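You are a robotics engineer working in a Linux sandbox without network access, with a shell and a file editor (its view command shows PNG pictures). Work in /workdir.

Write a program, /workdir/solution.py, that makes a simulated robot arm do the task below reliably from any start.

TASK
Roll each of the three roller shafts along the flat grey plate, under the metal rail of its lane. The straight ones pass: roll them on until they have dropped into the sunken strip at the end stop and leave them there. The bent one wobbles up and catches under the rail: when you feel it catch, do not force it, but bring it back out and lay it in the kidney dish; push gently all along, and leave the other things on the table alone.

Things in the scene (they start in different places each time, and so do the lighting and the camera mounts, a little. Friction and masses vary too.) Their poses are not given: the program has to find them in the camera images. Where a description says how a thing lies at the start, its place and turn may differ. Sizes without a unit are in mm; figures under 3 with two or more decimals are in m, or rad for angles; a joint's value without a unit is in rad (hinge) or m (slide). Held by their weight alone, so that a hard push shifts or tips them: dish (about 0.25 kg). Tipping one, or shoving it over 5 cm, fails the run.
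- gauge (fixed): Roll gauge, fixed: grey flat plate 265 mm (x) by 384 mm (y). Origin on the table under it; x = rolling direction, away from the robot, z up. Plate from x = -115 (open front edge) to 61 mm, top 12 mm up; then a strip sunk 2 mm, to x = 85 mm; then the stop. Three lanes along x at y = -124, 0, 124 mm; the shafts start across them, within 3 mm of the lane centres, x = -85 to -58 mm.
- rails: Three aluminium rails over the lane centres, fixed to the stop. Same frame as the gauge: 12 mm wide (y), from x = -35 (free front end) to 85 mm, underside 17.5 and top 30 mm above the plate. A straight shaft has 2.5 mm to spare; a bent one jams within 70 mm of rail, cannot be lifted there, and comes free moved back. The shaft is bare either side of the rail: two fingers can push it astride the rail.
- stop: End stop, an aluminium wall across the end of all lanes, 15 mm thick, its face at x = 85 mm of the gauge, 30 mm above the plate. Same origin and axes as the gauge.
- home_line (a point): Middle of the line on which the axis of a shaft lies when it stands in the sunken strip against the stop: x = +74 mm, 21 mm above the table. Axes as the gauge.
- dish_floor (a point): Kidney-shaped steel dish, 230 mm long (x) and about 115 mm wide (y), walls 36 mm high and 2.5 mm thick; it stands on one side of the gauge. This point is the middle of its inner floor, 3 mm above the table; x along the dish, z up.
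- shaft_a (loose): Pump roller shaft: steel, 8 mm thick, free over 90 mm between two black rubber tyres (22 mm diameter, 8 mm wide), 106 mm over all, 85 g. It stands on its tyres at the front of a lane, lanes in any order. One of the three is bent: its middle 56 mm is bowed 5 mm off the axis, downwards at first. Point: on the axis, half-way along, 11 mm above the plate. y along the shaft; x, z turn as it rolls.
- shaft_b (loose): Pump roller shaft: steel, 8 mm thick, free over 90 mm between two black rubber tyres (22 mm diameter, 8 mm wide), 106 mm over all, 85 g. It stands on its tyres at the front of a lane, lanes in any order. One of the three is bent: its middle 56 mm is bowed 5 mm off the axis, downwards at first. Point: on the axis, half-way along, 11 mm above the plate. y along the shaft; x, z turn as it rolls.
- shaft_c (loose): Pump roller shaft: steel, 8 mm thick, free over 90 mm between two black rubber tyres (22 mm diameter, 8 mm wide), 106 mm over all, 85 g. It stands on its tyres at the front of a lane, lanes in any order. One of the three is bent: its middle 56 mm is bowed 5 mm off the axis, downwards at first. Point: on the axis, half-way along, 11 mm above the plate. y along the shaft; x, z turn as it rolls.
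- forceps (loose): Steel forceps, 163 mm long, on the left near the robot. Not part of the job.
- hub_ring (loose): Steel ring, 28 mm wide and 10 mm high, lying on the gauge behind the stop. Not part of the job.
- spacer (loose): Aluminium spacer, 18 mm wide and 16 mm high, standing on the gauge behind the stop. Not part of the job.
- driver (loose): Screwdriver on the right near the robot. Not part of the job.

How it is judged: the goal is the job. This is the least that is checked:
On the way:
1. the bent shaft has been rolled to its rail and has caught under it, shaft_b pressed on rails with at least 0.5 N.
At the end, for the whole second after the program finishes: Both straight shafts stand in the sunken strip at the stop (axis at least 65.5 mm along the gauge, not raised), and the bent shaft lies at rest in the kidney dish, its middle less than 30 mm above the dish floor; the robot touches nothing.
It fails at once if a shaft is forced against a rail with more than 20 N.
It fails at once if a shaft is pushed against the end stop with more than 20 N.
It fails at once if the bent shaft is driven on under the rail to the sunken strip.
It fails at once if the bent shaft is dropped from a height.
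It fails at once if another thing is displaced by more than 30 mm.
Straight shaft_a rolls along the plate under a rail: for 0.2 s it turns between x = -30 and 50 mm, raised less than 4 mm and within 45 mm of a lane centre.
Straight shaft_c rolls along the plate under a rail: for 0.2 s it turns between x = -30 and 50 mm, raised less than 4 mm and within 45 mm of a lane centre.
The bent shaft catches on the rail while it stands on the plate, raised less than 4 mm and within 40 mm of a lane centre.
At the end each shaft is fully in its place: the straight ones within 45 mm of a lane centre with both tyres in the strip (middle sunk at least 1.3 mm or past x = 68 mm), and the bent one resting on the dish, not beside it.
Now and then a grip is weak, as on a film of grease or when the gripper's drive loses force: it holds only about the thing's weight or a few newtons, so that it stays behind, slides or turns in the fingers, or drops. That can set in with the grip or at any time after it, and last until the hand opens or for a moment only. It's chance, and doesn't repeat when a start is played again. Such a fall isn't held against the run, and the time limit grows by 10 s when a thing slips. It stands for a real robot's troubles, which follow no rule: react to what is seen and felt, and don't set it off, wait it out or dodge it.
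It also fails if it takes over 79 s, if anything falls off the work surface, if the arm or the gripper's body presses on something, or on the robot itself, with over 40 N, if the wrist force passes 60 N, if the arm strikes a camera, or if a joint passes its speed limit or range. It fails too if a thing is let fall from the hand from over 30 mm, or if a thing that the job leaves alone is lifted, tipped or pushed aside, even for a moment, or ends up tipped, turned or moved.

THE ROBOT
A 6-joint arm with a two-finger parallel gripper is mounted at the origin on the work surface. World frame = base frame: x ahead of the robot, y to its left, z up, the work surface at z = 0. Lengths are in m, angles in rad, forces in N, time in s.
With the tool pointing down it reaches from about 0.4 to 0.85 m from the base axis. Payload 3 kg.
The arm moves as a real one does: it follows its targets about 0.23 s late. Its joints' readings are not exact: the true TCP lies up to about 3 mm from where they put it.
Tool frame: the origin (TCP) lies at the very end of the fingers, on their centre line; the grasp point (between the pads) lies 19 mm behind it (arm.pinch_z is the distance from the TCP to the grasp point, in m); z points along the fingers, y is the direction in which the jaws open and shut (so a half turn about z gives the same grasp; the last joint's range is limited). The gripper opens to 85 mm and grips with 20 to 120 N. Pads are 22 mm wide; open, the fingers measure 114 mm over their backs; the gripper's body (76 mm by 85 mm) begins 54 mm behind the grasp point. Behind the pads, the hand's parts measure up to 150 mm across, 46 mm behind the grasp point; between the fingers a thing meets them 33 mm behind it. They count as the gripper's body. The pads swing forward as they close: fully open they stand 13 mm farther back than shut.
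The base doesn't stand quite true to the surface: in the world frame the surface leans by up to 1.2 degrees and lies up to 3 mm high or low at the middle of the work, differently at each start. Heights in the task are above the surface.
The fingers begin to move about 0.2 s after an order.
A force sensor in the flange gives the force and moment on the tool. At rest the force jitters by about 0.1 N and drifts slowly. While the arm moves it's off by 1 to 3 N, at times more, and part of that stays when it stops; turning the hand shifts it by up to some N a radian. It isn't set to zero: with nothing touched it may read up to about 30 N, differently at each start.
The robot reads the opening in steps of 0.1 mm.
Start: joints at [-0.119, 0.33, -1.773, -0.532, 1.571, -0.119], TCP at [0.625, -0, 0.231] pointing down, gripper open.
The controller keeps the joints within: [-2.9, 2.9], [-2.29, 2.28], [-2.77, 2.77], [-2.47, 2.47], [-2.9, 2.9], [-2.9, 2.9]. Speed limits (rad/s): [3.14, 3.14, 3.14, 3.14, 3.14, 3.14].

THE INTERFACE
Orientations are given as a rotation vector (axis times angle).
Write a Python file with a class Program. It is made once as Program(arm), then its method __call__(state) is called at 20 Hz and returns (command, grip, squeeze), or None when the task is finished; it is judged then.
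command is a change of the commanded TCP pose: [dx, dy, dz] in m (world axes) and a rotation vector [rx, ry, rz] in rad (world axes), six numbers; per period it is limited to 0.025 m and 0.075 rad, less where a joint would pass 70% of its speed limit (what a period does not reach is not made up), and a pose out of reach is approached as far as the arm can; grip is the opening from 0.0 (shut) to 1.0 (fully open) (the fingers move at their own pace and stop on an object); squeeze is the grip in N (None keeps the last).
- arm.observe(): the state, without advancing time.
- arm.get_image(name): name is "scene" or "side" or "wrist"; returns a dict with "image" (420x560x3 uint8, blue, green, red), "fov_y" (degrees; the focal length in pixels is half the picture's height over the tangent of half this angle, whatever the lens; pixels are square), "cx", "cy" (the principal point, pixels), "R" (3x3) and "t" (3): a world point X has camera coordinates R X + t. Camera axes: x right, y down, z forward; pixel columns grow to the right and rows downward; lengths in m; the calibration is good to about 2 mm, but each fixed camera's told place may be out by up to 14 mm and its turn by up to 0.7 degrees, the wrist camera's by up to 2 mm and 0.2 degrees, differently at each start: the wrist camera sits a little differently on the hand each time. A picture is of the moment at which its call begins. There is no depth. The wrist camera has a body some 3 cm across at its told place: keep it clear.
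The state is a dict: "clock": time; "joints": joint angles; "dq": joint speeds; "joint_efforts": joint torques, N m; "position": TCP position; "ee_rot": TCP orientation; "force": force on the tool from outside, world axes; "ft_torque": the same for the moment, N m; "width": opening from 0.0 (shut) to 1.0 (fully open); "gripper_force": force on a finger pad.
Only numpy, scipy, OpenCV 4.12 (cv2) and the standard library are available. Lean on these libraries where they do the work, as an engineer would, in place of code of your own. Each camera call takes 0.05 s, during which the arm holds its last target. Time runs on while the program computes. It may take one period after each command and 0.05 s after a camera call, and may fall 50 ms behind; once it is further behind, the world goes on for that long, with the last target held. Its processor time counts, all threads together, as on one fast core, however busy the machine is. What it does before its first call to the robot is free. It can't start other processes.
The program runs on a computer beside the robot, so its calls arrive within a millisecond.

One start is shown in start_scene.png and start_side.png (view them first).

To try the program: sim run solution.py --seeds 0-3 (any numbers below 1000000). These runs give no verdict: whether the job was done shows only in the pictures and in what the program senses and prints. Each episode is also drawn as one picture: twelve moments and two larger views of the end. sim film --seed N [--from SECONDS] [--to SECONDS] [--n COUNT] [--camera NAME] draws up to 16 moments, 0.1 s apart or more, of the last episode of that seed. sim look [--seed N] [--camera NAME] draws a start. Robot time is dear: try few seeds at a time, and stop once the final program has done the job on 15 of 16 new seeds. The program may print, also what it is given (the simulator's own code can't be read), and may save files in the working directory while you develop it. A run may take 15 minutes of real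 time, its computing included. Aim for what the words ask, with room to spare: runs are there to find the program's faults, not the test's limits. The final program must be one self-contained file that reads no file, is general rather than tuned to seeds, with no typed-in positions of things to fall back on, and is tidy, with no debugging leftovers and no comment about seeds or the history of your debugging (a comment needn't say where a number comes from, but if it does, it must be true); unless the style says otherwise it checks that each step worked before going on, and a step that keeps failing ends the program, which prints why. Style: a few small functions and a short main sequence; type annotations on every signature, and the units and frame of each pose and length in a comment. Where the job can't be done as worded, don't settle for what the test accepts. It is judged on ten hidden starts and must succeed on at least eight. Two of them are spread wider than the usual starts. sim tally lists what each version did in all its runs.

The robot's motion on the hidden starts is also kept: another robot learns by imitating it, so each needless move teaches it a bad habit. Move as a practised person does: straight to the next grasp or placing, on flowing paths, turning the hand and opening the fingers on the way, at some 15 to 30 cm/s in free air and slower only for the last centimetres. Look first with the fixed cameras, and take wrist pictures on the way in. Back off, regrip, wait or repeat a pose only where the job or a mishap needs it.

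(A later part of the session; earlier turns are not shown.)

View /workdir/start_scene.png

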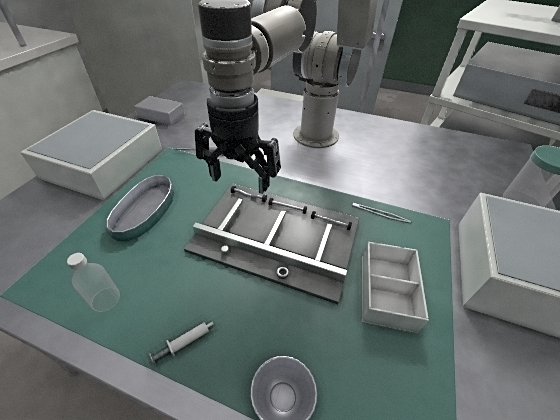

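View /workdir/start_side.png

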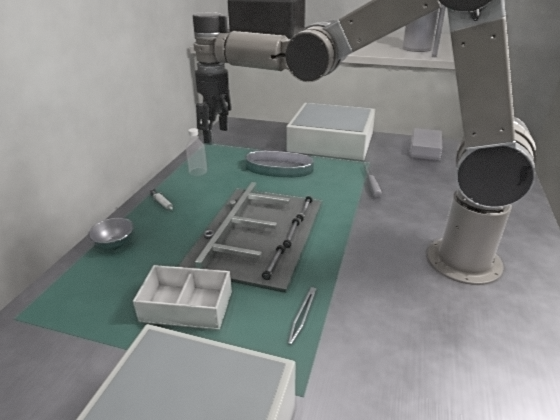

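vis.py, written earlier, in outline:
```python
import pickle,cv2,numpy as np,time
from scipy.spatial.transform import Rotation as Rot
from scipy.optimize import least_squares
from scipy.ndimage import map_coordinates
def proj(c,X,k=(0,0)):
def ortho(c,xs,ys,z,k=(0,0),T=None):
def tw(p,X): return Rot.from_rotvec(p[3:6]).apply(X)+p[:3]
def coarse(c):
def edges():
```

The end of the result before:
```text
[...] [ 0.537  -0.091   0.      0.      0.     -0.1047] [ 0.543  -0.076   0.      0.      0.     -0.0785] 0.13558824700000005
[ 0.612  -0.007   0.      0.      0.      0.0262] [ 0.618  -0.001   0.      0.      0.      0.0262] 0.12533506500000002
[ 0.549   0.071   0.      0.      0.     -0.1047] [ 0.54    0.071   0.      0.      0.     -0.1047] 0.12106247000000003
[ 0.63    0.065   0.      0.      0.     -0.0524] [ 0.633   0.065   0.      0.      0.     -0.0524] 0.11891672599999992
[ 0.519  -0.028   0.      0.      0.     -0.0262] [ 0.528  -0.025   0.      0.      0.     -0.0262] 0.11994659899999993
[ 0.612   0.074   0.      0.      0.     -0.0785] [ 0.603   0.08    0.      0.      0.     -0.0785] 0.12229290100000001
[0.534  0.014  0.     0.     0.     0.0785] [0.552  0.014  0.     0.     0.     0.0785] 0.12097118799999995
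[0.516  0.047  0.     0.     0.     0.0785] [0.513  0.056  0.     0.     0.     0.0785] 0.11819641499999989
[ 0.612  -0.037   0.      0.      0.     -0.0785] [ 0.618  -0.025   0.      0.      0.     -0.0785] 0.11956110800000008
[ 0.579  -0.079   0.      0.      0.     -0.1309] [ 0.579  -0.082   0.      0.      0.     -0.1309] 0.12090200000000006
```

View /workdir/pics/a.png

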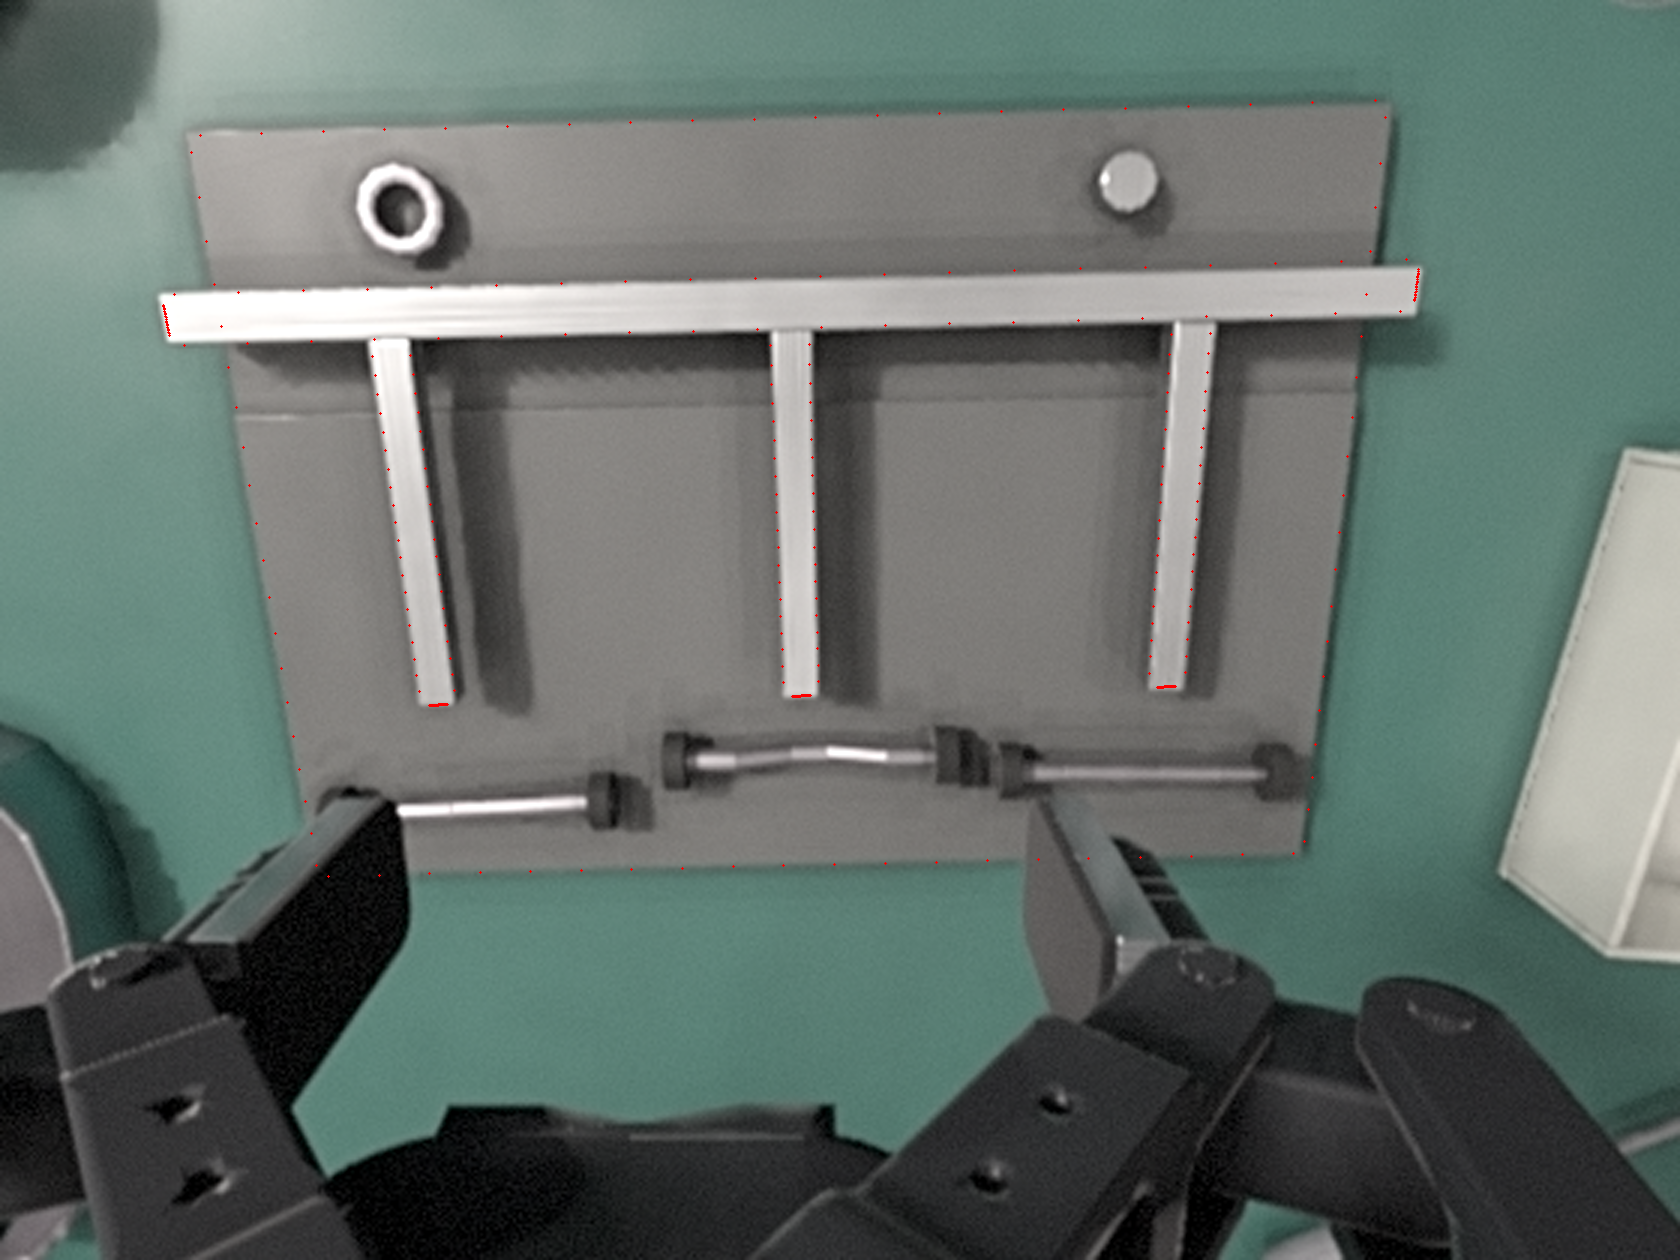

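```bash
cd /workdir; cat > cal.py <<'E'
from vis import *
P=[];N=[];T=[];K=[]
for a,b,n,kind in edges():
    a=np.array(a)/1000;b=np.array(b)/1000;m=max(3,int(np.linalg.norm(b-a)/.008))
    P+=list(np.linspace(a,b,m));N+=[n]*m;T+=[(b-a)/np.linalg.norm(b-a)]*m;K+=[kind]*m
P,N,T,K=map(np.array,(P,N,T,K))
def meas(c,p,k,r):
    im=c['image'].astype(np.float32)
    g=im.mean(2); gr=-(im[...,1]-im[...,2])
    q=proj(c,tw(p,P),k);t=proj(c,tw(p,P+T*.001),k)-q;n=np.c_[-t[:,1],t[:,0]];n/=np.linalg.norm(n,axis=1)[:,None]
    n*=np.sign(((proj(c,tw(p,P+N*.001),k)-q)*n).sum(1))[:,None]
    s=np.arange(-r-1,r+1.01,.25);S=q[:,None]+s[None,:,None]*n[:,None]
    pr=np.where(K[:,None]==0,map_coordinates(g,[S[...,1],S[...,0]],order=1),map_coordinates(gr,[S[...,1],S[...,0]],order=1))
    from scipy.ndimage import gaussian_filter1d
    d=gaussian_filter1d(pr,2.5,axis=1,order=1)*4
    i=d.argmax(1);ok=(d.max(1)>np.where(K==0,10,4))&(abs(s[i])<r)&(q>r+2).all(1)&(q<np.array([559,419])-r-2).all(1)
    ok&=map_coordinates(g,[S[...,1],S[...,0]],order=1).min(1)>25
    return ok,q+s[i][:,None]*n,n
def res(c,p,k,m,b=(0,0)):
    ok,e,n=m;return ((proj(c,tw(p,P[ok]),k)-e[ok])*n[ok]).sum(1)-np.array(b)[K[ok]]
for name in('wrist','scene'):
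  C=[d[name] for d in D];ps=[coarse(c) for c in C];k=(0,0);b=(0,0)
  for r in(5,3,2,2):
    M=[meas(c,p,k,r) for c,p in zip(C,ps)]
    def F(x): return np.concatenate([res(c,x[4+6*i:10+6*i],x[:2],m,x[2:4]) for i,(c,m) in enumerate(zip(C,M))]+[[x[1]*1000]])
    s=least_squares(F,np.r_[k,b,np.ravel(ps)],loss='soft_l1',f_scale=.3,x_scale='jac');k=s.x[:2];b=s.x[2:4];ps=s.x[4:].reshape(-1,6)
    print(name,k,b,np.median(abs(s.fun)),len(s.fun))
  print(ps); np.save(f'data/p_{name}.npy',ps)
  cv2.imwrite(f'pics/a_{name}.png',draw(C[3],ps[3],k))
E
python3 cal.py
```

```text
wrist [-0.0024  0.0001] [0.0357 0.7419] 0.1827679346579756 3274
wrist [-0.0019  0.0001] [0.039  0.7214] 0.20983841330276265 3279
wrist [-0.0022  0.0001] [0.0343 0.7244] 0.21475871189876605 3275
wrist [-0.0019  0.0001] [0.034  0.7142] 0.21722183362929065 3275
[[ 0.6193 -0.0929  0.0017  0.0102  0.0049 -0.1253]
 [ 0.5742 -0.0502 -0.0022 -0.0039  0.0214  0.1175]
 [ 0.5363 -0.0918 -0.0019  0.0056  0.0041 -0.1074]
 [ 0.6119 -0.007   0.0008  0.0044 -0.0136  0.0201]
 [ 0.5482  0.0724 -0.0001 -0.0033  0.018  -0.1081]
 [ 0.6313  0.0659 -0.0009  0.0136 -0.0032 -0.0577]
 [ 0.5196 -0.0268  0.003   0.0027  0.0202 -0.0323]
 [ 0.611   0.0722  0.004   0.0167  0.0014 -0.0708]
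 [ 0.5324  0.014  -0.0009 -0.0003  0.012   0.0714]
 [ 0.5147  0.0477 -0.0015 -0.0108  0.0138  0.0727]
 [ 0.6127 -0.036  -0.0022  0.0068  0.0172 -0.0907]
 [ 0.5792 -0.0807 -0.0021 -0.0118 -0.0041 -0.1238]]
scene [ 0.0086 -0.    ] [-0.0288  0.6525] 0.16896286809296704 3317
scene [ 0.0088 -0.    ] [-0.0217  0.6063] 0.202306470725647 3339
scene [ 0.0061 -0.    ] [-0.0204  0.5891] 0.20886026637597 3338
scene [ 0.0059 -0.    ] [-0.0213  0.5931] 0.21701735255246277 3337
[[ 0.6159 -0.0915  0.0095  0.0206  0.0051 -0.1322]
 [ 0.5811 -0.051  -0.0145  0.0015  0.0134  0.1209]
 [ 0.5386 -0.0779 -0.0091  0.0332 -0.0102 -0.1107]
 [ 0.6164 -0.0032 -0.0058  0.0047 -0.0248  0.0243]
 [ 0.5446  0.0749  0.0098  0.0002  0.0198 -0.1073]
 [ 0.6339  0.064  -0.0002  0.0075  0.0059 -0.0463]
 [ 0.5298 -0.0232  0.0023  0.0062  0.0034 -0.0248]
 [ 0.6064  0.0801  0.0034  0.022  -0.0029 -0.0784]
 [ 0.5472  0.0128 -0.0057 -0.0077 -0.0024  0.0717]
 [ 0.5076  0.055  -0.0068  0.0011  0.0094  0.074 ]
 [ 0.6181 -0.025  -0.0012  0.0133  0.0046 -0.0964]
 [ 0.5794 -0.0845 -0.0022 -0.0024 -0.0088 -0.1193]]
```

```bash
cd /workdir; cat > exp1.py <<'E'
import pickle, numpy as np
from scipy.spatial.transform import Rotation as Rot
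p=np.array([0.6119,-0.007,0.0008,0.0044,-0.0136,0.0201]);G=Rot.from_rotvec(p[3:])
DOWN=Rot.from_rotvec([np.pi,0,0])
class Program:
    def __init__(s,arm): s.arm=arm;s.g=None;s.log=[];s.im=[];s.grip=58/85;s.tag=''
    def __call__(s,st):
        s.st=st
        if s.g is None: s.p=st['position'].copy();s.r=Rot.from_rotvec(st['ee_rot']);s.g=s.main()
        s.log.append((s.tag,st,s.p.copy()))
        try: q,r=next(s.g)
        except StopIteration:
            pickle.dump((s.log,s.im,p),open('data/exp1.pkl','wb'));return None
        c=np.r_[q-s.p,(r*s.r.inv()).as_rotvec()];s.p,s.r=q,r
        return c,s.grip,20
    def move(s,x,T):
        a=s.p.copy();b=G.apply(np.array(x)/1000)+p[:3];r0=s.r;w=(G*DOWN*r0.inv()).as_rotvec()
        for u in np.linspace(0,1,int(T*20)+1)[1:]:
            u=u*u*(3-2*u);yield a+(b-a)*u,Rot.from_rotvec(w*u)*r0
    def wait(s,n):
        for i in range(n): yield s.p,s.r
    def snap(s): s.im.append((s.st['clock'],s.arm.get_image('wrist')))
    def guard(s,d,v,L,th):
        d=G.apply(d);f0=s.st['force'].copy()
        for i in range(int(L/v*20)):
            if -(s.st['force']-f0)@d>th:return
            yield s.p+d*v/20000,s.r
    def main(s):
        s.tag='go';yield from s.move([-95,0,60],1.4);s.snap();yield from s.move([-95,0,13],.8);yield from s.wait(10);s.snap()
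        s.tag='touch';yield from s.guard([0,0,-1],5,12,3);yield from s.wait(6)
        s.tag='up';yield from s.move([-95,0,12.5],.4);yield from s.wait(8)
        s.tag='push';yield from s.guard([1,0,0],10,110,3);s.tag='hold';yield from s.wait(8);s.snap()
        s.tag='back'
        for i in range(5):
            yield from s.guard([-1,0,0],30,9,10);s.snap()
        for i in range(3):
            yield from s.wait(6);s.snap()
        s.tag='go';yield from s.move([-105,0,50],.6);yield from s.move([-108,124,50],1);yield from s.move([-108,124,12.5],.6);yield from s.wait(8);s.snap()
        s.tag='push2'
        yield from s.guard([1,0,0],50,70,6)
        for i in range(4):
            yield from s.wait(4);s.snap()
        yield from s.guard([1,0,0],50,80,6)
        for i in range(4):
            yield from s.guard([1,0,0],10,3,6);s.snap()
E
sim run exp1.py --seeds 3; cat > an.py <<'E'
from vis import *
import sys
L,I,p=pickle.load(open('data/exp1.pkl','rb'));G=Rot.from_rotvec(p[3:]).inv()
f0=L[0][1]['force']
for i,(t,s,c) in enumerate(L):
    if i%2==0 or t in('hold',): print(t,'%.2f'%s['clock'],(G.apply(c-p[:3])*1000).round(1),(G.apply(s['position']-p[:3])*1000).round(1),G.apply(s['force']-f0).round(1),round(s['width']*85,1))
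J=[c['image'] for _,c in I];J+=[J[0]*0]*(-len(J)%4)
cv2.imwrite('pics/a.png',cv2.resize(np.vstack([np.hstack(J[i:i+4]) for i in range(0,len(J),4)]),None,fx=.8,fy=.8,interpolation=cv2.INTER_AREA))
E
python3 an.py
```

View /workdir/pics/a.png

```text
seed 3: ran (23.3 s)
  peaks (forces smoothed over 0.04 s; joint_speed as a share of its limit): {'wrist_N': 54.91, 'joint_speed': 0.25}
seed 3 drawn, picture: /workdir/pics/film_13_3.png
1 run
 0.00 [ 16.1   7.8 229.7] [ 16.1   7.8 229.7] [0. 0. 0.] 85.0
go 0.10 [ 14.5   7.7 227.2] [ 16.1   7.8 229.7] [-0.1 -0.  -0.1] 85.0
go 0.20 [ 10.    7.4 220.3] [ 16.1   7.8 229.7] [ 0.6 -0.3  1.3] 85.0
go 0.30 [  3.    6.9 209.7] [ 14.3   8.  226.5] [ 0.1 -0.1 -0.7] 72.9
go 0.40 [ -5.9   6.2 196.1] [  9.9   8.6 219.6] [ 0.2 -0.4 -0.2] 59.1
go 0.50 [-16.3   5.5 180.2] [  3.6   8.9 210.3] [-0.3 -1.6 -0. ] 58.0
go 0.60 [-27.6   4.7 162.9] [ -4.1   8.2 199.6] [-0.1  0.3 -0.5] 58.0
go 0.70 [-39.4   3.9 144.8] [-13.2   7.3 186.4] [0.8 0.  0.3] 58.0
go 0.80 [-51.3   3.1 126.8] [-23.7   6.3 169.8] [ 0.4 -0.1 -0.9] 58.0
go 0.90 [-62.6   2.3 109.5] [-34.9   5.3 152.2] [ 0.3  0.7 -1.2] 58.0
go 1.00 [-73.    1.5  93.6] [-46.2   4.2 134.5] [-0.2 -0.3 -0.8] 58.0
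go 1.10 [-81.9   0.9  80. ] [-57.2   3.2 117.4] [ 0.4 -0.  -0.5] 58.0
go 1.20 [-88.8   0.4  69.4] [-67.4   2.6 101.7] [-0.6 -0.6 -1.2] 58.0
go 1.30 [-93.4   0.1  62.5] [-76.4   2.   88.2] [ 0.1 -0.1 -0.8] 58.0
go 1.40 [-95.  -0.  60.] [-83.5   1.5  77.6] [ 0.1 -0.6 -1. ] 58.0
go 1.55 [-95.  -0.  58.] [-90.1   1.1  68.1] [ 0.  -0.9 -0.7] 58.0
go 1.65 [-95.   -0.   52.7] [-92.3   0.7  64. ] [-0.6  0.  -0.6] 58.0
go 1.75 [-95.    0.   45.1] [-93.4   0.4  59.6] [ 0.1 -0.9  0.6] 58.0
go 1.85 [-95.   -0.   36.5] [-94.    0.1  53.7] [ 0.2 -0.9 -0. ] 58.0
go 1.95 [-95.   -0.   27.9] [-94.4  -0.   46.5] [ 0.3 -1.7  0. ] 58.0
go 2.05 [-95.   -0.   20.3] [-95.1   0.   38. ] [-0.6 -0.6 -0.7] 58.0
go 2.15 [-95.  -0.  15.] [-96.3   0.2  29.4] [-0.4 -0.5  0.2] 58.0
go 2.25 [-95.  -0.  13.] [-97.6   0.4  21.7] [-0.1 -0.3 -0.5] 58.0
go 2.35 [-95.  -0.  13.] [-97.3   0.3  16.9] [-0.   0.1 -0.7] 58.0
go 2.45 [-95.  -0.  13.] [-96.3   0.1  14.8] [-0.  -0.6 -1.2] 58.0
go 2.55 [-95.  -0.  13.] [-95.7  -0.   13.9] [-0.3 -0.5 -0.3] 58.0
go 2.65 [-95.  -0.  13.] [-95.3  -0.1  13.7] [-0.5 -0.1 -0.6] 58.0
go 2.75 [-95.  -0.  13.] [-95.1  -0.1  13.6] [-1.  -0.3 -1. ] 58.0
touch 2.90 [-95.   -0.   12.5] [-94.9  -0.2  13.5] [-0.3 -0.6 -0.3] 58.0
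touch 3.00 [-95.   0.  12.] [-94.8  -0.2  13.4] [-0.7 -0.7 -0.6] 58.0
touch 3.10 [-95.    0.   11.5] [-94.8  -0.2  13. ] [-0.4 -0.9 -0.5] 58.0
touch 3.20 [-95.   0.  11.] [-94.8  -0.2  12.6] [ 0.1 -0.5 -0.4] 58.0
touch 3.30 [-95.    0.   10.5] [-94.8  -0.2  12.1] [-0.2 -0.9 -0.6] 58.0
touch 3.40 [-95.   0.  10.] [-94.8  -0.2  11.7] [-0.6 -0.9 -0.8] 58.0
touch 3.50 [-95.    0.    9.5] [-94.8  -0.2  11.2] [-0.3 -0.9 -0.6] 58.0
touch 3.60 [-95.   0.   9.] [-94.8  -0.2  10.7] [-0.7 -0.3 -0.5] 58.0
touch 3.70 [-95.    0.    8.5] [-94.8  -0.2  10.2] [-1.  -0.7 -0.9] 58.0
touch 3.80 [-95.   0.   8.] [-94.8  -0.2   9.7] [-0.5 -0.2 -0.6] 58.0
touch 3.90 [-95.    0.    7.5] [-94.8  -0.2   9.2] [-0.5 -0.1 -0.4] 58.0
touch 4.00 [-95.   0.   7.] [-94.8  -0.2   8.7] [-0.   0.2 -0.4] 58.0
touch 4.10 [-95.    0.    6.5] [-94.8  -0.2   8.2] [-0.8  0.   0.1] 58.0
touch 4.20 [-95.   0.   6.] [-94.8  -0.2   7.7] [-0.1 -0.2 -0. ] 58.0
touch 4.30 [-95.    0.    5.5] [-94.8  -0.2   7.2] [-0.3 -0.   0.1] 58.0
touch 4.40 [-95.   0.   5.] [-94.8  -0.2   6.7] [-0.9 -0.6  0.2] 58.0
touch 4.50 [-95.    0.    4.5] [-94.8  -0.2   6.2] [-1.1 -0.6  0.2] 58.0
touch 4.60 [-95.   0.   4.] [-94.8  -0.2   5.7] [-0.5 -0.8  0.4] 58.0
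touch 4.70 [-95.    0.    3.7] [-94.6  -0.3   5.4] [-13.7   1.6  16.9] 58.0
touch 4.80 [-95.    0.    3.7] [-94.5  -0.3   5.4] [-26.9   3.1  30.9] 58.1
touch 4.90 [-95.    0.    3.7] [-94.5  -0.3   5.3] [-33.8   4.   38.2] 58.1
up 5.00 [-95.    0.    4.1] [-94.5  -0.3   5.3] [-36.8   4.5  40.7] 58.1
up 5.10 [-95.    0.    6.5] [-94.5  -0.3   5.3] [-36.8   4.5  41.2] 58.1
up 5.20 [-95.    0.    9.7] [-94.5  -0.3   5.3] [-36.8   4.4  40.9] 58.1
up 5.30 [-95.    0.   12.1] [-94.1  -0.3   5.9] [-0.9 -0.2 -0.6] 58.0
up 5.40 [-95.    0.   12.5] [-94.   -0.4   7.9] [-0.2 -0.5 -0.7] 58.0
up 5.50 [-95.    0.   12.5] [-93.4  -0.4  10.6] [-0.3 -0.7 -1.5] 58.0
up 5.60 [-95.    0.   12.5] [-92.9  -0.5  12.4] [ 0.2 -0.4 -1.3] 58.0
up 5.70 [-95.    0.   12.5] [-92.7  -0.6  13.3] [ 0.1 -0.1 -1. ] 58.0
push 5.80 [-94.5  -0.   12.5] [-92.7  -0.6  13.8] [ 0.7 -0.7 -0.7] 58.0
push 5.90 [-93.5  -0.   12.5] [-93.5  -0.4  13.4] [-0.4 -0.2 -1.5] 58.0
push 6.00 [-92.5  -0.   12.5] [-93.9  -0.3  13.1] [-0.4 -0.1 -1.3] 58.0
push 6.10 [-91.5  -0.   12.5] [-94.5  -0.2  12.5] [ 0.2  0.  -0.9] 58.0
push 6.20 [-90.5  -0.   12.5] [-95.1  -0.1  11.9] [ 0.2 -0.4 -0.3] 58.0
push 6.30 [-89.5  -0.   12.5] [-93.8  -0.4  12.2] [ 0.3 -0.7 -0.2] 58.0
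push 6.40 [-88.5  -0.   12.5] [-91.7  -0.7  12.9] [-0.4  0.1 -1.1] 58.0
push 6.50 [-87.5  -0.   12.5] [-90.   -1.1  13.5] [-0.6  0.1 -0.6] 58.0
push 6.60 [-86.5  -0.   12.5] [-88.5  -1.3  13.9] [-0.4  0.2  0. ] 58.0
push 6.70 [-85.5  -0.   12.5] [-87.2  -1.6  14.2] [-0.7 -0.  -0.4] 58.0
push 6.80 [-84.5  -0.   12.5] [-85.9  -1.4  14.6] [-1.  -0.5 -1.1] 58.0
push 6.90 [-83.5  -0.   12.5] [-84.6  -0.9  14.9] [-0.8 -0.3 -1.3] 58.0
push 7.00 [-82.5  -0.   12.5] [-83.6  -0.5  14.8] [-0.7 -0.8 -0.3] 58.0
push 7.10 [-81.5  -0.   12.5] [-83.   -0.3  14.1] [-0.8 -1.  -0.7] 58.0
push 7.20 [-80.5  -0.   12.5] [-82.2  -0.2  13.6] [-0.2 -0.5 -0.6] 58.0
push 7.30 [-79.5  -0.   12.5] [-81.3  -0.1  13.4] [-0.7 -0.6 -1.1] 58.0
push 7.40 [-78.5  -0.   12.5] [-80.4  -0.1  13.2] [-0.9 -0.5 -1.1] 58.0
push 7.50 [-77.5  -0.   12.5] [-79.4  -0.1  13.2] [-0.4 -0.8 -1.1] 58.0
push 7.60 [-76.5  -0.   12.5] [-78.4  -0.1  13.1] [-0.5 -0.9 -0.5] 58.0
push 7.70 [-75.5  -0.   12.5] [-77.4  -0.1  13.1] [-0.4 -0.4 -0.4] 58.0
push 7.80 [-74.5  -0.   12.5] [-76.4  -0.1  13.1] [-0.7 -0.7 -1. ] 58.0
push 7.90 [-73.5  -0.   12.5] [-75.4  -0.1  13.1] [-0.9 -0.6 -0.7] 58.0
push 8.00 [-72.5  -0.   12.5] [-74.4  -0.1  13.1] [-1.  -0.1 -0.9] 58.0
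push 8.10 [-71.5  -0.   12.5] [-73.4  -0.1  13.1] [-0.8 -0.5 -0.9] 58.0
push 8.20 [-70.5  -0.   12.5] [-72.4  -0.1  13.1] [-0.9 -0.9 -1.3] 58.0
push 8.30 [-69.5  -0.   12.5] [-71.4  -0.1  13.1] [-0.8 -0.5 -0.6] 58.0
push 8.40 [-68.5  -0.   12.5] [-70.4  -0.1  13.1] [-0.7 -1.2 -0.7] 58.0
push 8.50 [-67.5  -0.   12.5] [-69.4  -0.1  13.1] [-1.3 -0.5 -1.3] 58.0
push 8.60 [-66.5  -0.   12.5] [-68.4  -0.1  13.1] [-0.5  0.1 -1.3] 58.0
push 8.70 [-65.5  -0.   12.5] [-67.4  -0.1  13.1] [-0.9 -0.  -0.9] 58.0
push 8.80 [-64.5  -0.   12.5] [-66.4  -0.1  13.1] [-1.1  0.2 -0.7] 58.0
push 8.90 [-63.5  -0.   12.5] [-65.4  -0.1  13.1] [-1.  -0.1 -1.1] 58.0
push 9.00 [-62.5  -0.   12.5] [-64.4  -0.1  13.1] [-0.1 -0.4 -1. ] 58.0
push 9.10 [-61.5  -0.   12.5] [-63.4  -0.   13.1] [-0.6 -0.  -0.8] 58.0
push 9.20 [-60.5  -0.   12.5] [-62.4  -0.1  13.1] [-1.3 -0.5 -1. ] 58.0
push 9.30 [-59.5  -0.   12.5] [-61.4  -0.   13.1] [-1.4 -0.1 -0.3] 58.0
push 9.40 [-58.5  -0.   12.5] [-60.4  -0.   13.1] [-1.2 -0.6 -1. ] 58.0
push 9.50 [-57.5  -0.   12.5] [-59.4  -0.   13.1] [-0.7 -0.8 -0.1] 58.0
push 9.60 [-56.5  -0.   12.5] [-58.4  -0.   13.1] [-1.1 -0.4 -0.4] 58.0
push 9.70 [-55.5  -0.   12.5] [-57.4  -0.   13.1] [-1.3 -0.5 -0.4] 58.0
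push 9.80 [-54.5  -0.   12.5] [-56.4  -0.   13.1] [-0.8 -0.4 -0.5] 58.0
push 9.90 [-53.5  -0.   12.5] [-55.4  -0.   13.1] [-0.9 -0.6 -0.4] 58.0
push 10.00 [-52.5  -0.   12.5] [-54.4  -0.   13.1] [-0.8 -0.3 -0.5] 58.0
push 10.10 [-51.5  -0.   12.5] [-53.4  -0.   13.1] [-0.2  0.1 -0.9] 58.0
push 10.20 [-50.5  -0.   12.5] [-52.4  -0.   13.1] [-1.  -0.7 -0.5] 58.0
push 10.30 [-49.5  -0.   12.5] [-51.4  -0.   13.1] [-1.  -1.  -0.6] 58.0
push 10.40 [-48.5  -0.   12.5] [-50.4  -0.   13.1] [-1.1 -0.2 -1.5] 58.0
push 10.50 [-47.5  -0.   12.5] [-49.4  -0.   13.1] [-1.5 -0.3 -0. ] 58.0
push 10.60 [-46.5  -0.   12.5] [-48.4  -0.   13.1] [-1.   0.1 -0.9] 58.0
push 10.70 [-45.5  -0.   12.5] [-47.6  -0.   13. ] [-4.8 -0.8  1. ] 58.0
hold 10.75 [-45.5  -0.   12.5] [-47.3  -0.   12.8] [-8.6 -0.9  3.2] 58.0
hold 10.80 [-45.5  -0.   12.5] [-47.1  -0.   12.7] [-12.4  -0.9   6.1] 58.0
hold 10.85 [-45.5  -0.   12.5] [-46.8  -0.   12.6] [-15.   -0.8   7.9] 58.0
hold 10.90 [-45.5  -0.   12.5] [-46.7  -0.   12.5] [-17.4  -1.1   9.7] 58.0
hold 10.95 [-45.5  -0.   12.5] [-46.6   0.   12.5] [-19.7  -0.6  11.3] 58.0
hold 11.00 [-45.5  -0.   12.5] [-46.6   0.   12.4] [-18.7  -1.   10.3] 58.0
hold 11.05 [-45.5  -0.   12.5] [-46.6   0.   12.4] [-20.   -1.   11.2] 58.0
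hold 11.10 [-45.5  -0.   12.5] [-46.5   0.   12.4] [-20.4  -1.1  11.6] 58.0
back 11.25 [-48.5  -0.   12.5] [-46.5   0.   12.4] [-21.4  -1.   12. ] 58.0
back 11.35 [-51.5  -0.   12.5] [-46.5   0.   12.4] [-21.2  -0.9  11.9] 58.0
back 11.45 [-54.5  -0.   12.5] [-47.    0.1  12.1] [-5.   0.1  1.6] 58.0
back 11.60 [-57.5  -0.   12.5] [-51.    0.8  10.9] [ 0.  -0.8 -0.9] 58.0
back 11.70 [-60.5  -0.   12.5] [-54.6   1.4   9.9] [-0.4 -0.8 -1.3] 58.0
back 11.80 [-63.5  -0.   12.5] [-57.3   1.9  10.7] [-0.  -0.4 -1.3] 58.0
back 11.95 [-66.5  -0.   12.5] [-61.    2.5  12. ] [ 1.2  0.1 -1.3] 58.0
back 12.05 [-69.5  -0.   12.5] [-63.3   2.1  12.4] [-0.1 -0.7 -1. ] 58.0
back 12.15 [-72.5  -0.   12.5] [-65.9   1.2  12.7] [ 0.3 -0.3 -1.1] 58.0
back 12.30 [-75.5  -0.   12.5] [-69.9   0.4  12.9] [-0.1 -0.4 -0.9] 58.0
back 12.40 [-78.5  -0.   12.5] [-72.3   0.2  13. ] [ 0.2 -0.7 -0. ] 58.0
back 12.50 [-81.5  -0.   12.5] [-74.9   0.   13. ] [ 0.2 -0.1 -1. ] 58.0
back 12.65 [-84.5  -0.   12.5] [-78.9  -0.1  13. ] [ 0.2 -0.9 -1.1] 58.0
back 12.75 [-87.5  -0.   12.5] [-81.3  -0.1  13. ] [ 0.2 -0.8 -0.9] 58.0
back 12.85 [-90.5  -0.   12.5] [-83.9  -0.1  13.1] [ 0.3 -0.3 -1.1] 58.0
back 13.00 [-90.5  -0.   12.5] [-87.8  -0.1  13.1] [-0.1 -0.3 -1.3] 58.0
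back 13.10 [-90.5  -0.   12.5] [-89.2  -0.1  13.1] [-0.  -0.1 -1. ] 58.0
back 13.20 [-90.5  -0.   12.5] [-89.8  -0.1  13.1] [ 0.2 -0.3 -0.8] 58.0
back 13.35 [-90.5  -0.   12.5] [-90.1  -0.1  13.1] [ 0.2 -0.4 -0.9] 58.0
back 13.45 [-90.5  -0.   12.5] [-90.2  -0.1  13.1] [ 0.1 -0.2 -1.3] 58.0
back 13.55 [-90.5  -0.   12.5] [-90.2  -0.1  13.1] [ 0.3 -0.1 -1. ] 58.0
back 13.70 [-90.5  -0.   12.5] [-90.2  -0.1  13.1] [ 0.4 -0.1 -1.1] 58.0
back 13.80 [-90.5  -0.   12.5] [-90.3  -0.1  13.1] [ 0.1 -0.3 -1.2] 58.0
back 13.90 [-90.5  -0.   12.5] [-90.2  -0.1  13.1] [ 0.1 -0.1 -1.2] 58.0
go 14.05 [-91.6  -0.   15.3] [-90.3  -0.1  13.1] [ 0.4 -0.2 -1.1] 58.0
go 14.15 [-94.3  -0.   22.2] [-90.2  -0.1  14.4] [-0.5 -0.  -1.3] 58.0
go 14.25 [-97.7  -0.   31.2] [-90.2  -0.1  19.2] [-0.1  0.5 -1.5] 58.0
go 14.35 [-101.2   -0.    40.3] [-93.1  -0.3  24.5] [ 0.6 -0.5 -1.9] 58.0
go 14.45 [-103.9   -0.    47.2] [-96.3  -0.4  32. ] [-0.5  0.3 -1.8] 58.0
go 14.55 [-105.   -0.   50.] [-99.2  -0.4  39.8] [-0.6 -0.5 -1.4] 58.0
go 14.65 [-105.1    3.5   50. ] [-101.7   -0.3   45.5] [-0.5 -0.9 -0.9] 58.0
go 14.75 [-105.3   12.9   50. ] [-103.3    0.1   48.5] [-0.4  0.1 -1.2] 58.0
go 14.85 [-105.6   26.8   50. ] [-104.3    2.    49.8] [-0.4 -1.9 -0.2] 58.0
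go 14.95 [-106.1   43.6   50. ] [-104.7   11.    50.3] [-0.4 -0.7 -1. ] 58.0
go 15.05 [-106.5   62.    50. ] [-105.    24.6   50.5] [-1.1 -2.  -0.6] 58.0
go 15.15 [-106.9   80.4   50. ] [-105.5   41.    50.4] [ 0.9 -0.6  0.3] 58.0
go 15.25 [-107.4   97.2   50. ] [-107.    58.5   49.9] [-0.4 -0.5 -0.9] 58.0
go 15.35 [-107.7  111.1   50. ] [-109.3   75.9   49.2] [-0.1 -0.4 -1.3] 58.0
go 15.45 [-107.9  120.5   50. ] [-110.8   92.1   49.1] [-0.6 -0.3 -0.6] 58.0
go 15.55 [-108.  124.   50.] [-109.7  105.7   50.5] [ 0.2 -0.5 -1.4] 58.0
go 15.65 [-108.   124.    47.2] [-108.4  115.5   51.8] [ 0.7  0.1 -0.3] 58.0
go 15.75 [-108.   124.    40.3] [-108.1  120.3   51. ] [ 0.7 -0.3 -0.2] 58.0
go 15.85 [-108.   124.    31.2] [-109.6  122.4   45.6] [-0.8 -0.2 -1.7] 58.0
go 15.95 [-108.   124.    22.2] [-108.7  123.3   39.9] [ 0.2 -0.4  0.2] 58.0
go 16.05 [-108.   124.    15.3] [-108.3  123.7   32.3] [-0.3 -0.5 -1.1] 58.0
go 16.15 [-108.   124.    12.5] [-108.1  123.8   24.6] [-0.3 -0.2 -0.6] 58.0
go 16.25 [-108.   124.    12.5] [-108.1  123.8   18.6] [-0.3 -0.2  0.1] 58.0
go 16.35 [-108.   124.    12.5] [-108.   123.9   15.4] [-0.1 -0.7 -0.7] 58.0
go 16.45 [-108.   124.    12.5] [-107.9  123.9   14. ] [-0.5 -0.5  0. ] 58.0
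go 16.55 [-108.   124.    12.5] [-107.8  123.9   13.4] [-0.5 -0.4 -0.6] 58.0
push2 16.70 [-103.   124.    12.5] [-107.6  123.9   13.2] [-0.8 -0.5 -0.5] 58.0
push2 16.80 [-98.  124.   12.5] [-104.9  124.1   14.2] [-0.5 -0.4 -1.9] 58.0
push2 16.90 [-93.  124.   12.5] [-100.9  124.3   14.8] [-0.6  0.4 -0.3] 58.0
push2 17.00 [-88.  124.   12.5] [-97.4 124.5  14. ] [-0.3 -0.3 -0.6] 58.0
push2 17.10 [-83.  124.   12.5] [-93.1 124.8  13.7] [-0.3 -0.1 -0.5] 58.0
push2 17.20 [-78.  124.   12.5] [-88.5 125.1  13.4] [-0.1  0.5 -0.6] 58.0
push2 17.30 [-73.  124.   12.5] [-83.7 125.3  13.3] [-0.7 -0.5 -0.8] 58.0
push2 17.40 [-68.  124.   12.5] [-78.9 125.6  13.2] [-1.3 -0.2 -1. ] 58.0
push2 17.50 [-63.  124.   12.5] [-74.  125.9  13.1] [-0.4 -0.7 -1.3] 58.0
push2 17.60 [-58.  124.   12.5] [-69.  125.9  13.1] [-0.5 -0.4 -0.5] 58.0
push2 17.70 [-53.  124.   12.5] [-63.9 125.1  13.1] [ 0.1  0.4 -0.7] 58.0
push2 17.80 [-48.  124.   12.5] [-58.8 124.6  13. ] [-0.5 -0.2 -0. ] 58.0
push2 17.90 [-43.  124.   12.5] [-53.8 124.2  13. ] [-1.  -1.  -0.7] 58.0
push2 18.00 [-38.  124.   12.5] [-48.7 124.   13. ] [-0.4 -0.3 -0.9] 58.0
push2 18.10 [-38.  124.   12.5] [-43.8 124.   13. ] [-1.2 -0.2 -0.3] 58.0
push2 18.20 [-38.  124.   12.5] [-40.5 123.9  13.1] [ 0.2 -1.2 -0.7] 58.0
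push2 18.35 [-38.  124.   12.5] [-38.5 123.9  13. ] [ 0.3 -0.4 -0.3] 58.0
push2 18.45 [-38.  124.   12.5] [-38.1 123.9  13. ] [ 0.1 -0.8 -1. ] 58.0
push2 18.60 [-38.  124.   12.5] [-37.8 123.9  13.1] [-0.  -0.9 -1. ] 58.0
push2 18.70 [-38.  124.   12.5] [-37.8 123.9  13.1] [-0.2 -0.6 -1.1] 58.0
push2 18.85 [-38.  124.   12.5] [-37.8 123.9  13.1] [ 0.  -0.8 -1.1] 58.0
push2 18.95 [-38.  124.   12.5] [-37.8 123.9  13.1] [-0.2 -0.7 -1.2] 58.0
push2 19.10 [-33.  124.   12.5] [-37.6 123.9  13.1] [-0.3 -0.6 -1.1] 58.0
push2 19.20 [-28.  124.   12.5] [-36. 124.  13.] [-0.6 -0.7 -1.1] 58.0
push2 19.30 [-23.  124.   12.5] [-32.6 124.2  13. ] [-0.3  0.  -0.6] 58.0
push2 19.40 [-18.  124.   12.5] [-28.3 124.2  13. ] [-0.6 -1.3 -1. ] 58.0
push2 19.50 [-13.  124.   12.5] [-23.5 123.8  13.1] [-0.3 -1.  -1.4] 58.0
push2 19.60 [ -8.  124.   12.5] [-18.6 123.7  13. ] [-1.2 -0.7 -1.1] 58.0
push2 19.70 [ -3.  124.   12.5] [-13.6 123.7  13. ] [-0.1  0.4 -0.2] 58.0
push2 19.80 [  2.  124.   12.5] [ -8.7 123.8  13. ] [-0.5 -0.1 -0.9] 58.0
push2 19.90 [  7.  124.   12.5] [ -3.7 123.8  13. ] [-0.3 -0.1 -0.2] 58.0
push2 20.00 [ 12.  124.   12.5] [  1.3 123.8  13. ] [-0.9  0.3  0. ] 58.0
push2 20.10 [ 17.  124.   12.5] [  6.3 123.9  13. ] [-0.5 -1.3 -1.6] 58.0
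push2 20.20 [ 22.  124.   12.5] [ 11.3 123.9  13. ] [-1.  -0.7 -0.8] 58.0
push2 20.30 [ 27.  124.   12.5] [ 16.3 123.9  13. ] [-1.4  0.7 -1.2] 58.0
push2 20.40 [ 32.  124.   12.5] [ 21.3 123.9  13. ] [-0.6 -0.1 -1.2] 58.0
push2 20.50 [ 37.  124.   12.5] [ 26.3 123.9  13. ] [-0.5 -0.3 -0.7] 58.0
push2 20.60 [ 42.  124.   12.5] [ 31.3 123.9  13. ] [-0.5 -0.6 -0.7] 58.0
push2 20.70 [ 43.  124.   12.5] [ 36.2 123.9  13. ] [-1.4 -0.6 -0.5] 58.0
push2 20.80 [ 44.  124.   12.5] [ 39.8 123.9  13. ] [-0.4 -0.3 -1.3] 58.0
push2 20.90 [ 45.  124.   12.5] [ 42.1 123.9  13. ] [ 0.  -0.5 -1. ] 58.0
push2 21.05 [ 46.  124.   12.5] [ 44.2 123.9  13.1] [-0.4 -0.3 -0.8] 58.0
push2 21.15 [ 47.  124.   12.5] [ 45.1 123.9  13. ] [-0.9 -0.4 -0.5] 58.0
push2 21.25 [ 48.  124.   12.5] [ 46.1 123.9  13.1] [-0.9 -0.9 -0.4] 58.0
push2 21.40 [ 49.  124.   12.5] [ 47.5 123.9  13.1] [-0.2 -1.1 -0.5] 58.0
push2 21.50 [ 50.  124.   12.5] [ 48.3 123.9  13.1] [-0.2 -0.5 -0.8] 58.0
push2 21.60 [ 51.  124.   12.5] [ 49.1 123.9  13.1] [-1.  -0.4 -0.6] 58.0
push2 21.75 [ 52.  124.   12.5] [ 50.5 123.9  13.1] [-0.7 -0.  -0.2] 58.0
push2 21.85 [ 53.  124.   12.5] [ 51.3 123.9  13.1] [ 0.1  0.1 -0.1] 58.0
push2 21.95 [ 54.  124.   12.5] [ 52.1 123.9  13.1] [-0.7 -0.5 -0.3] 58.0
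```

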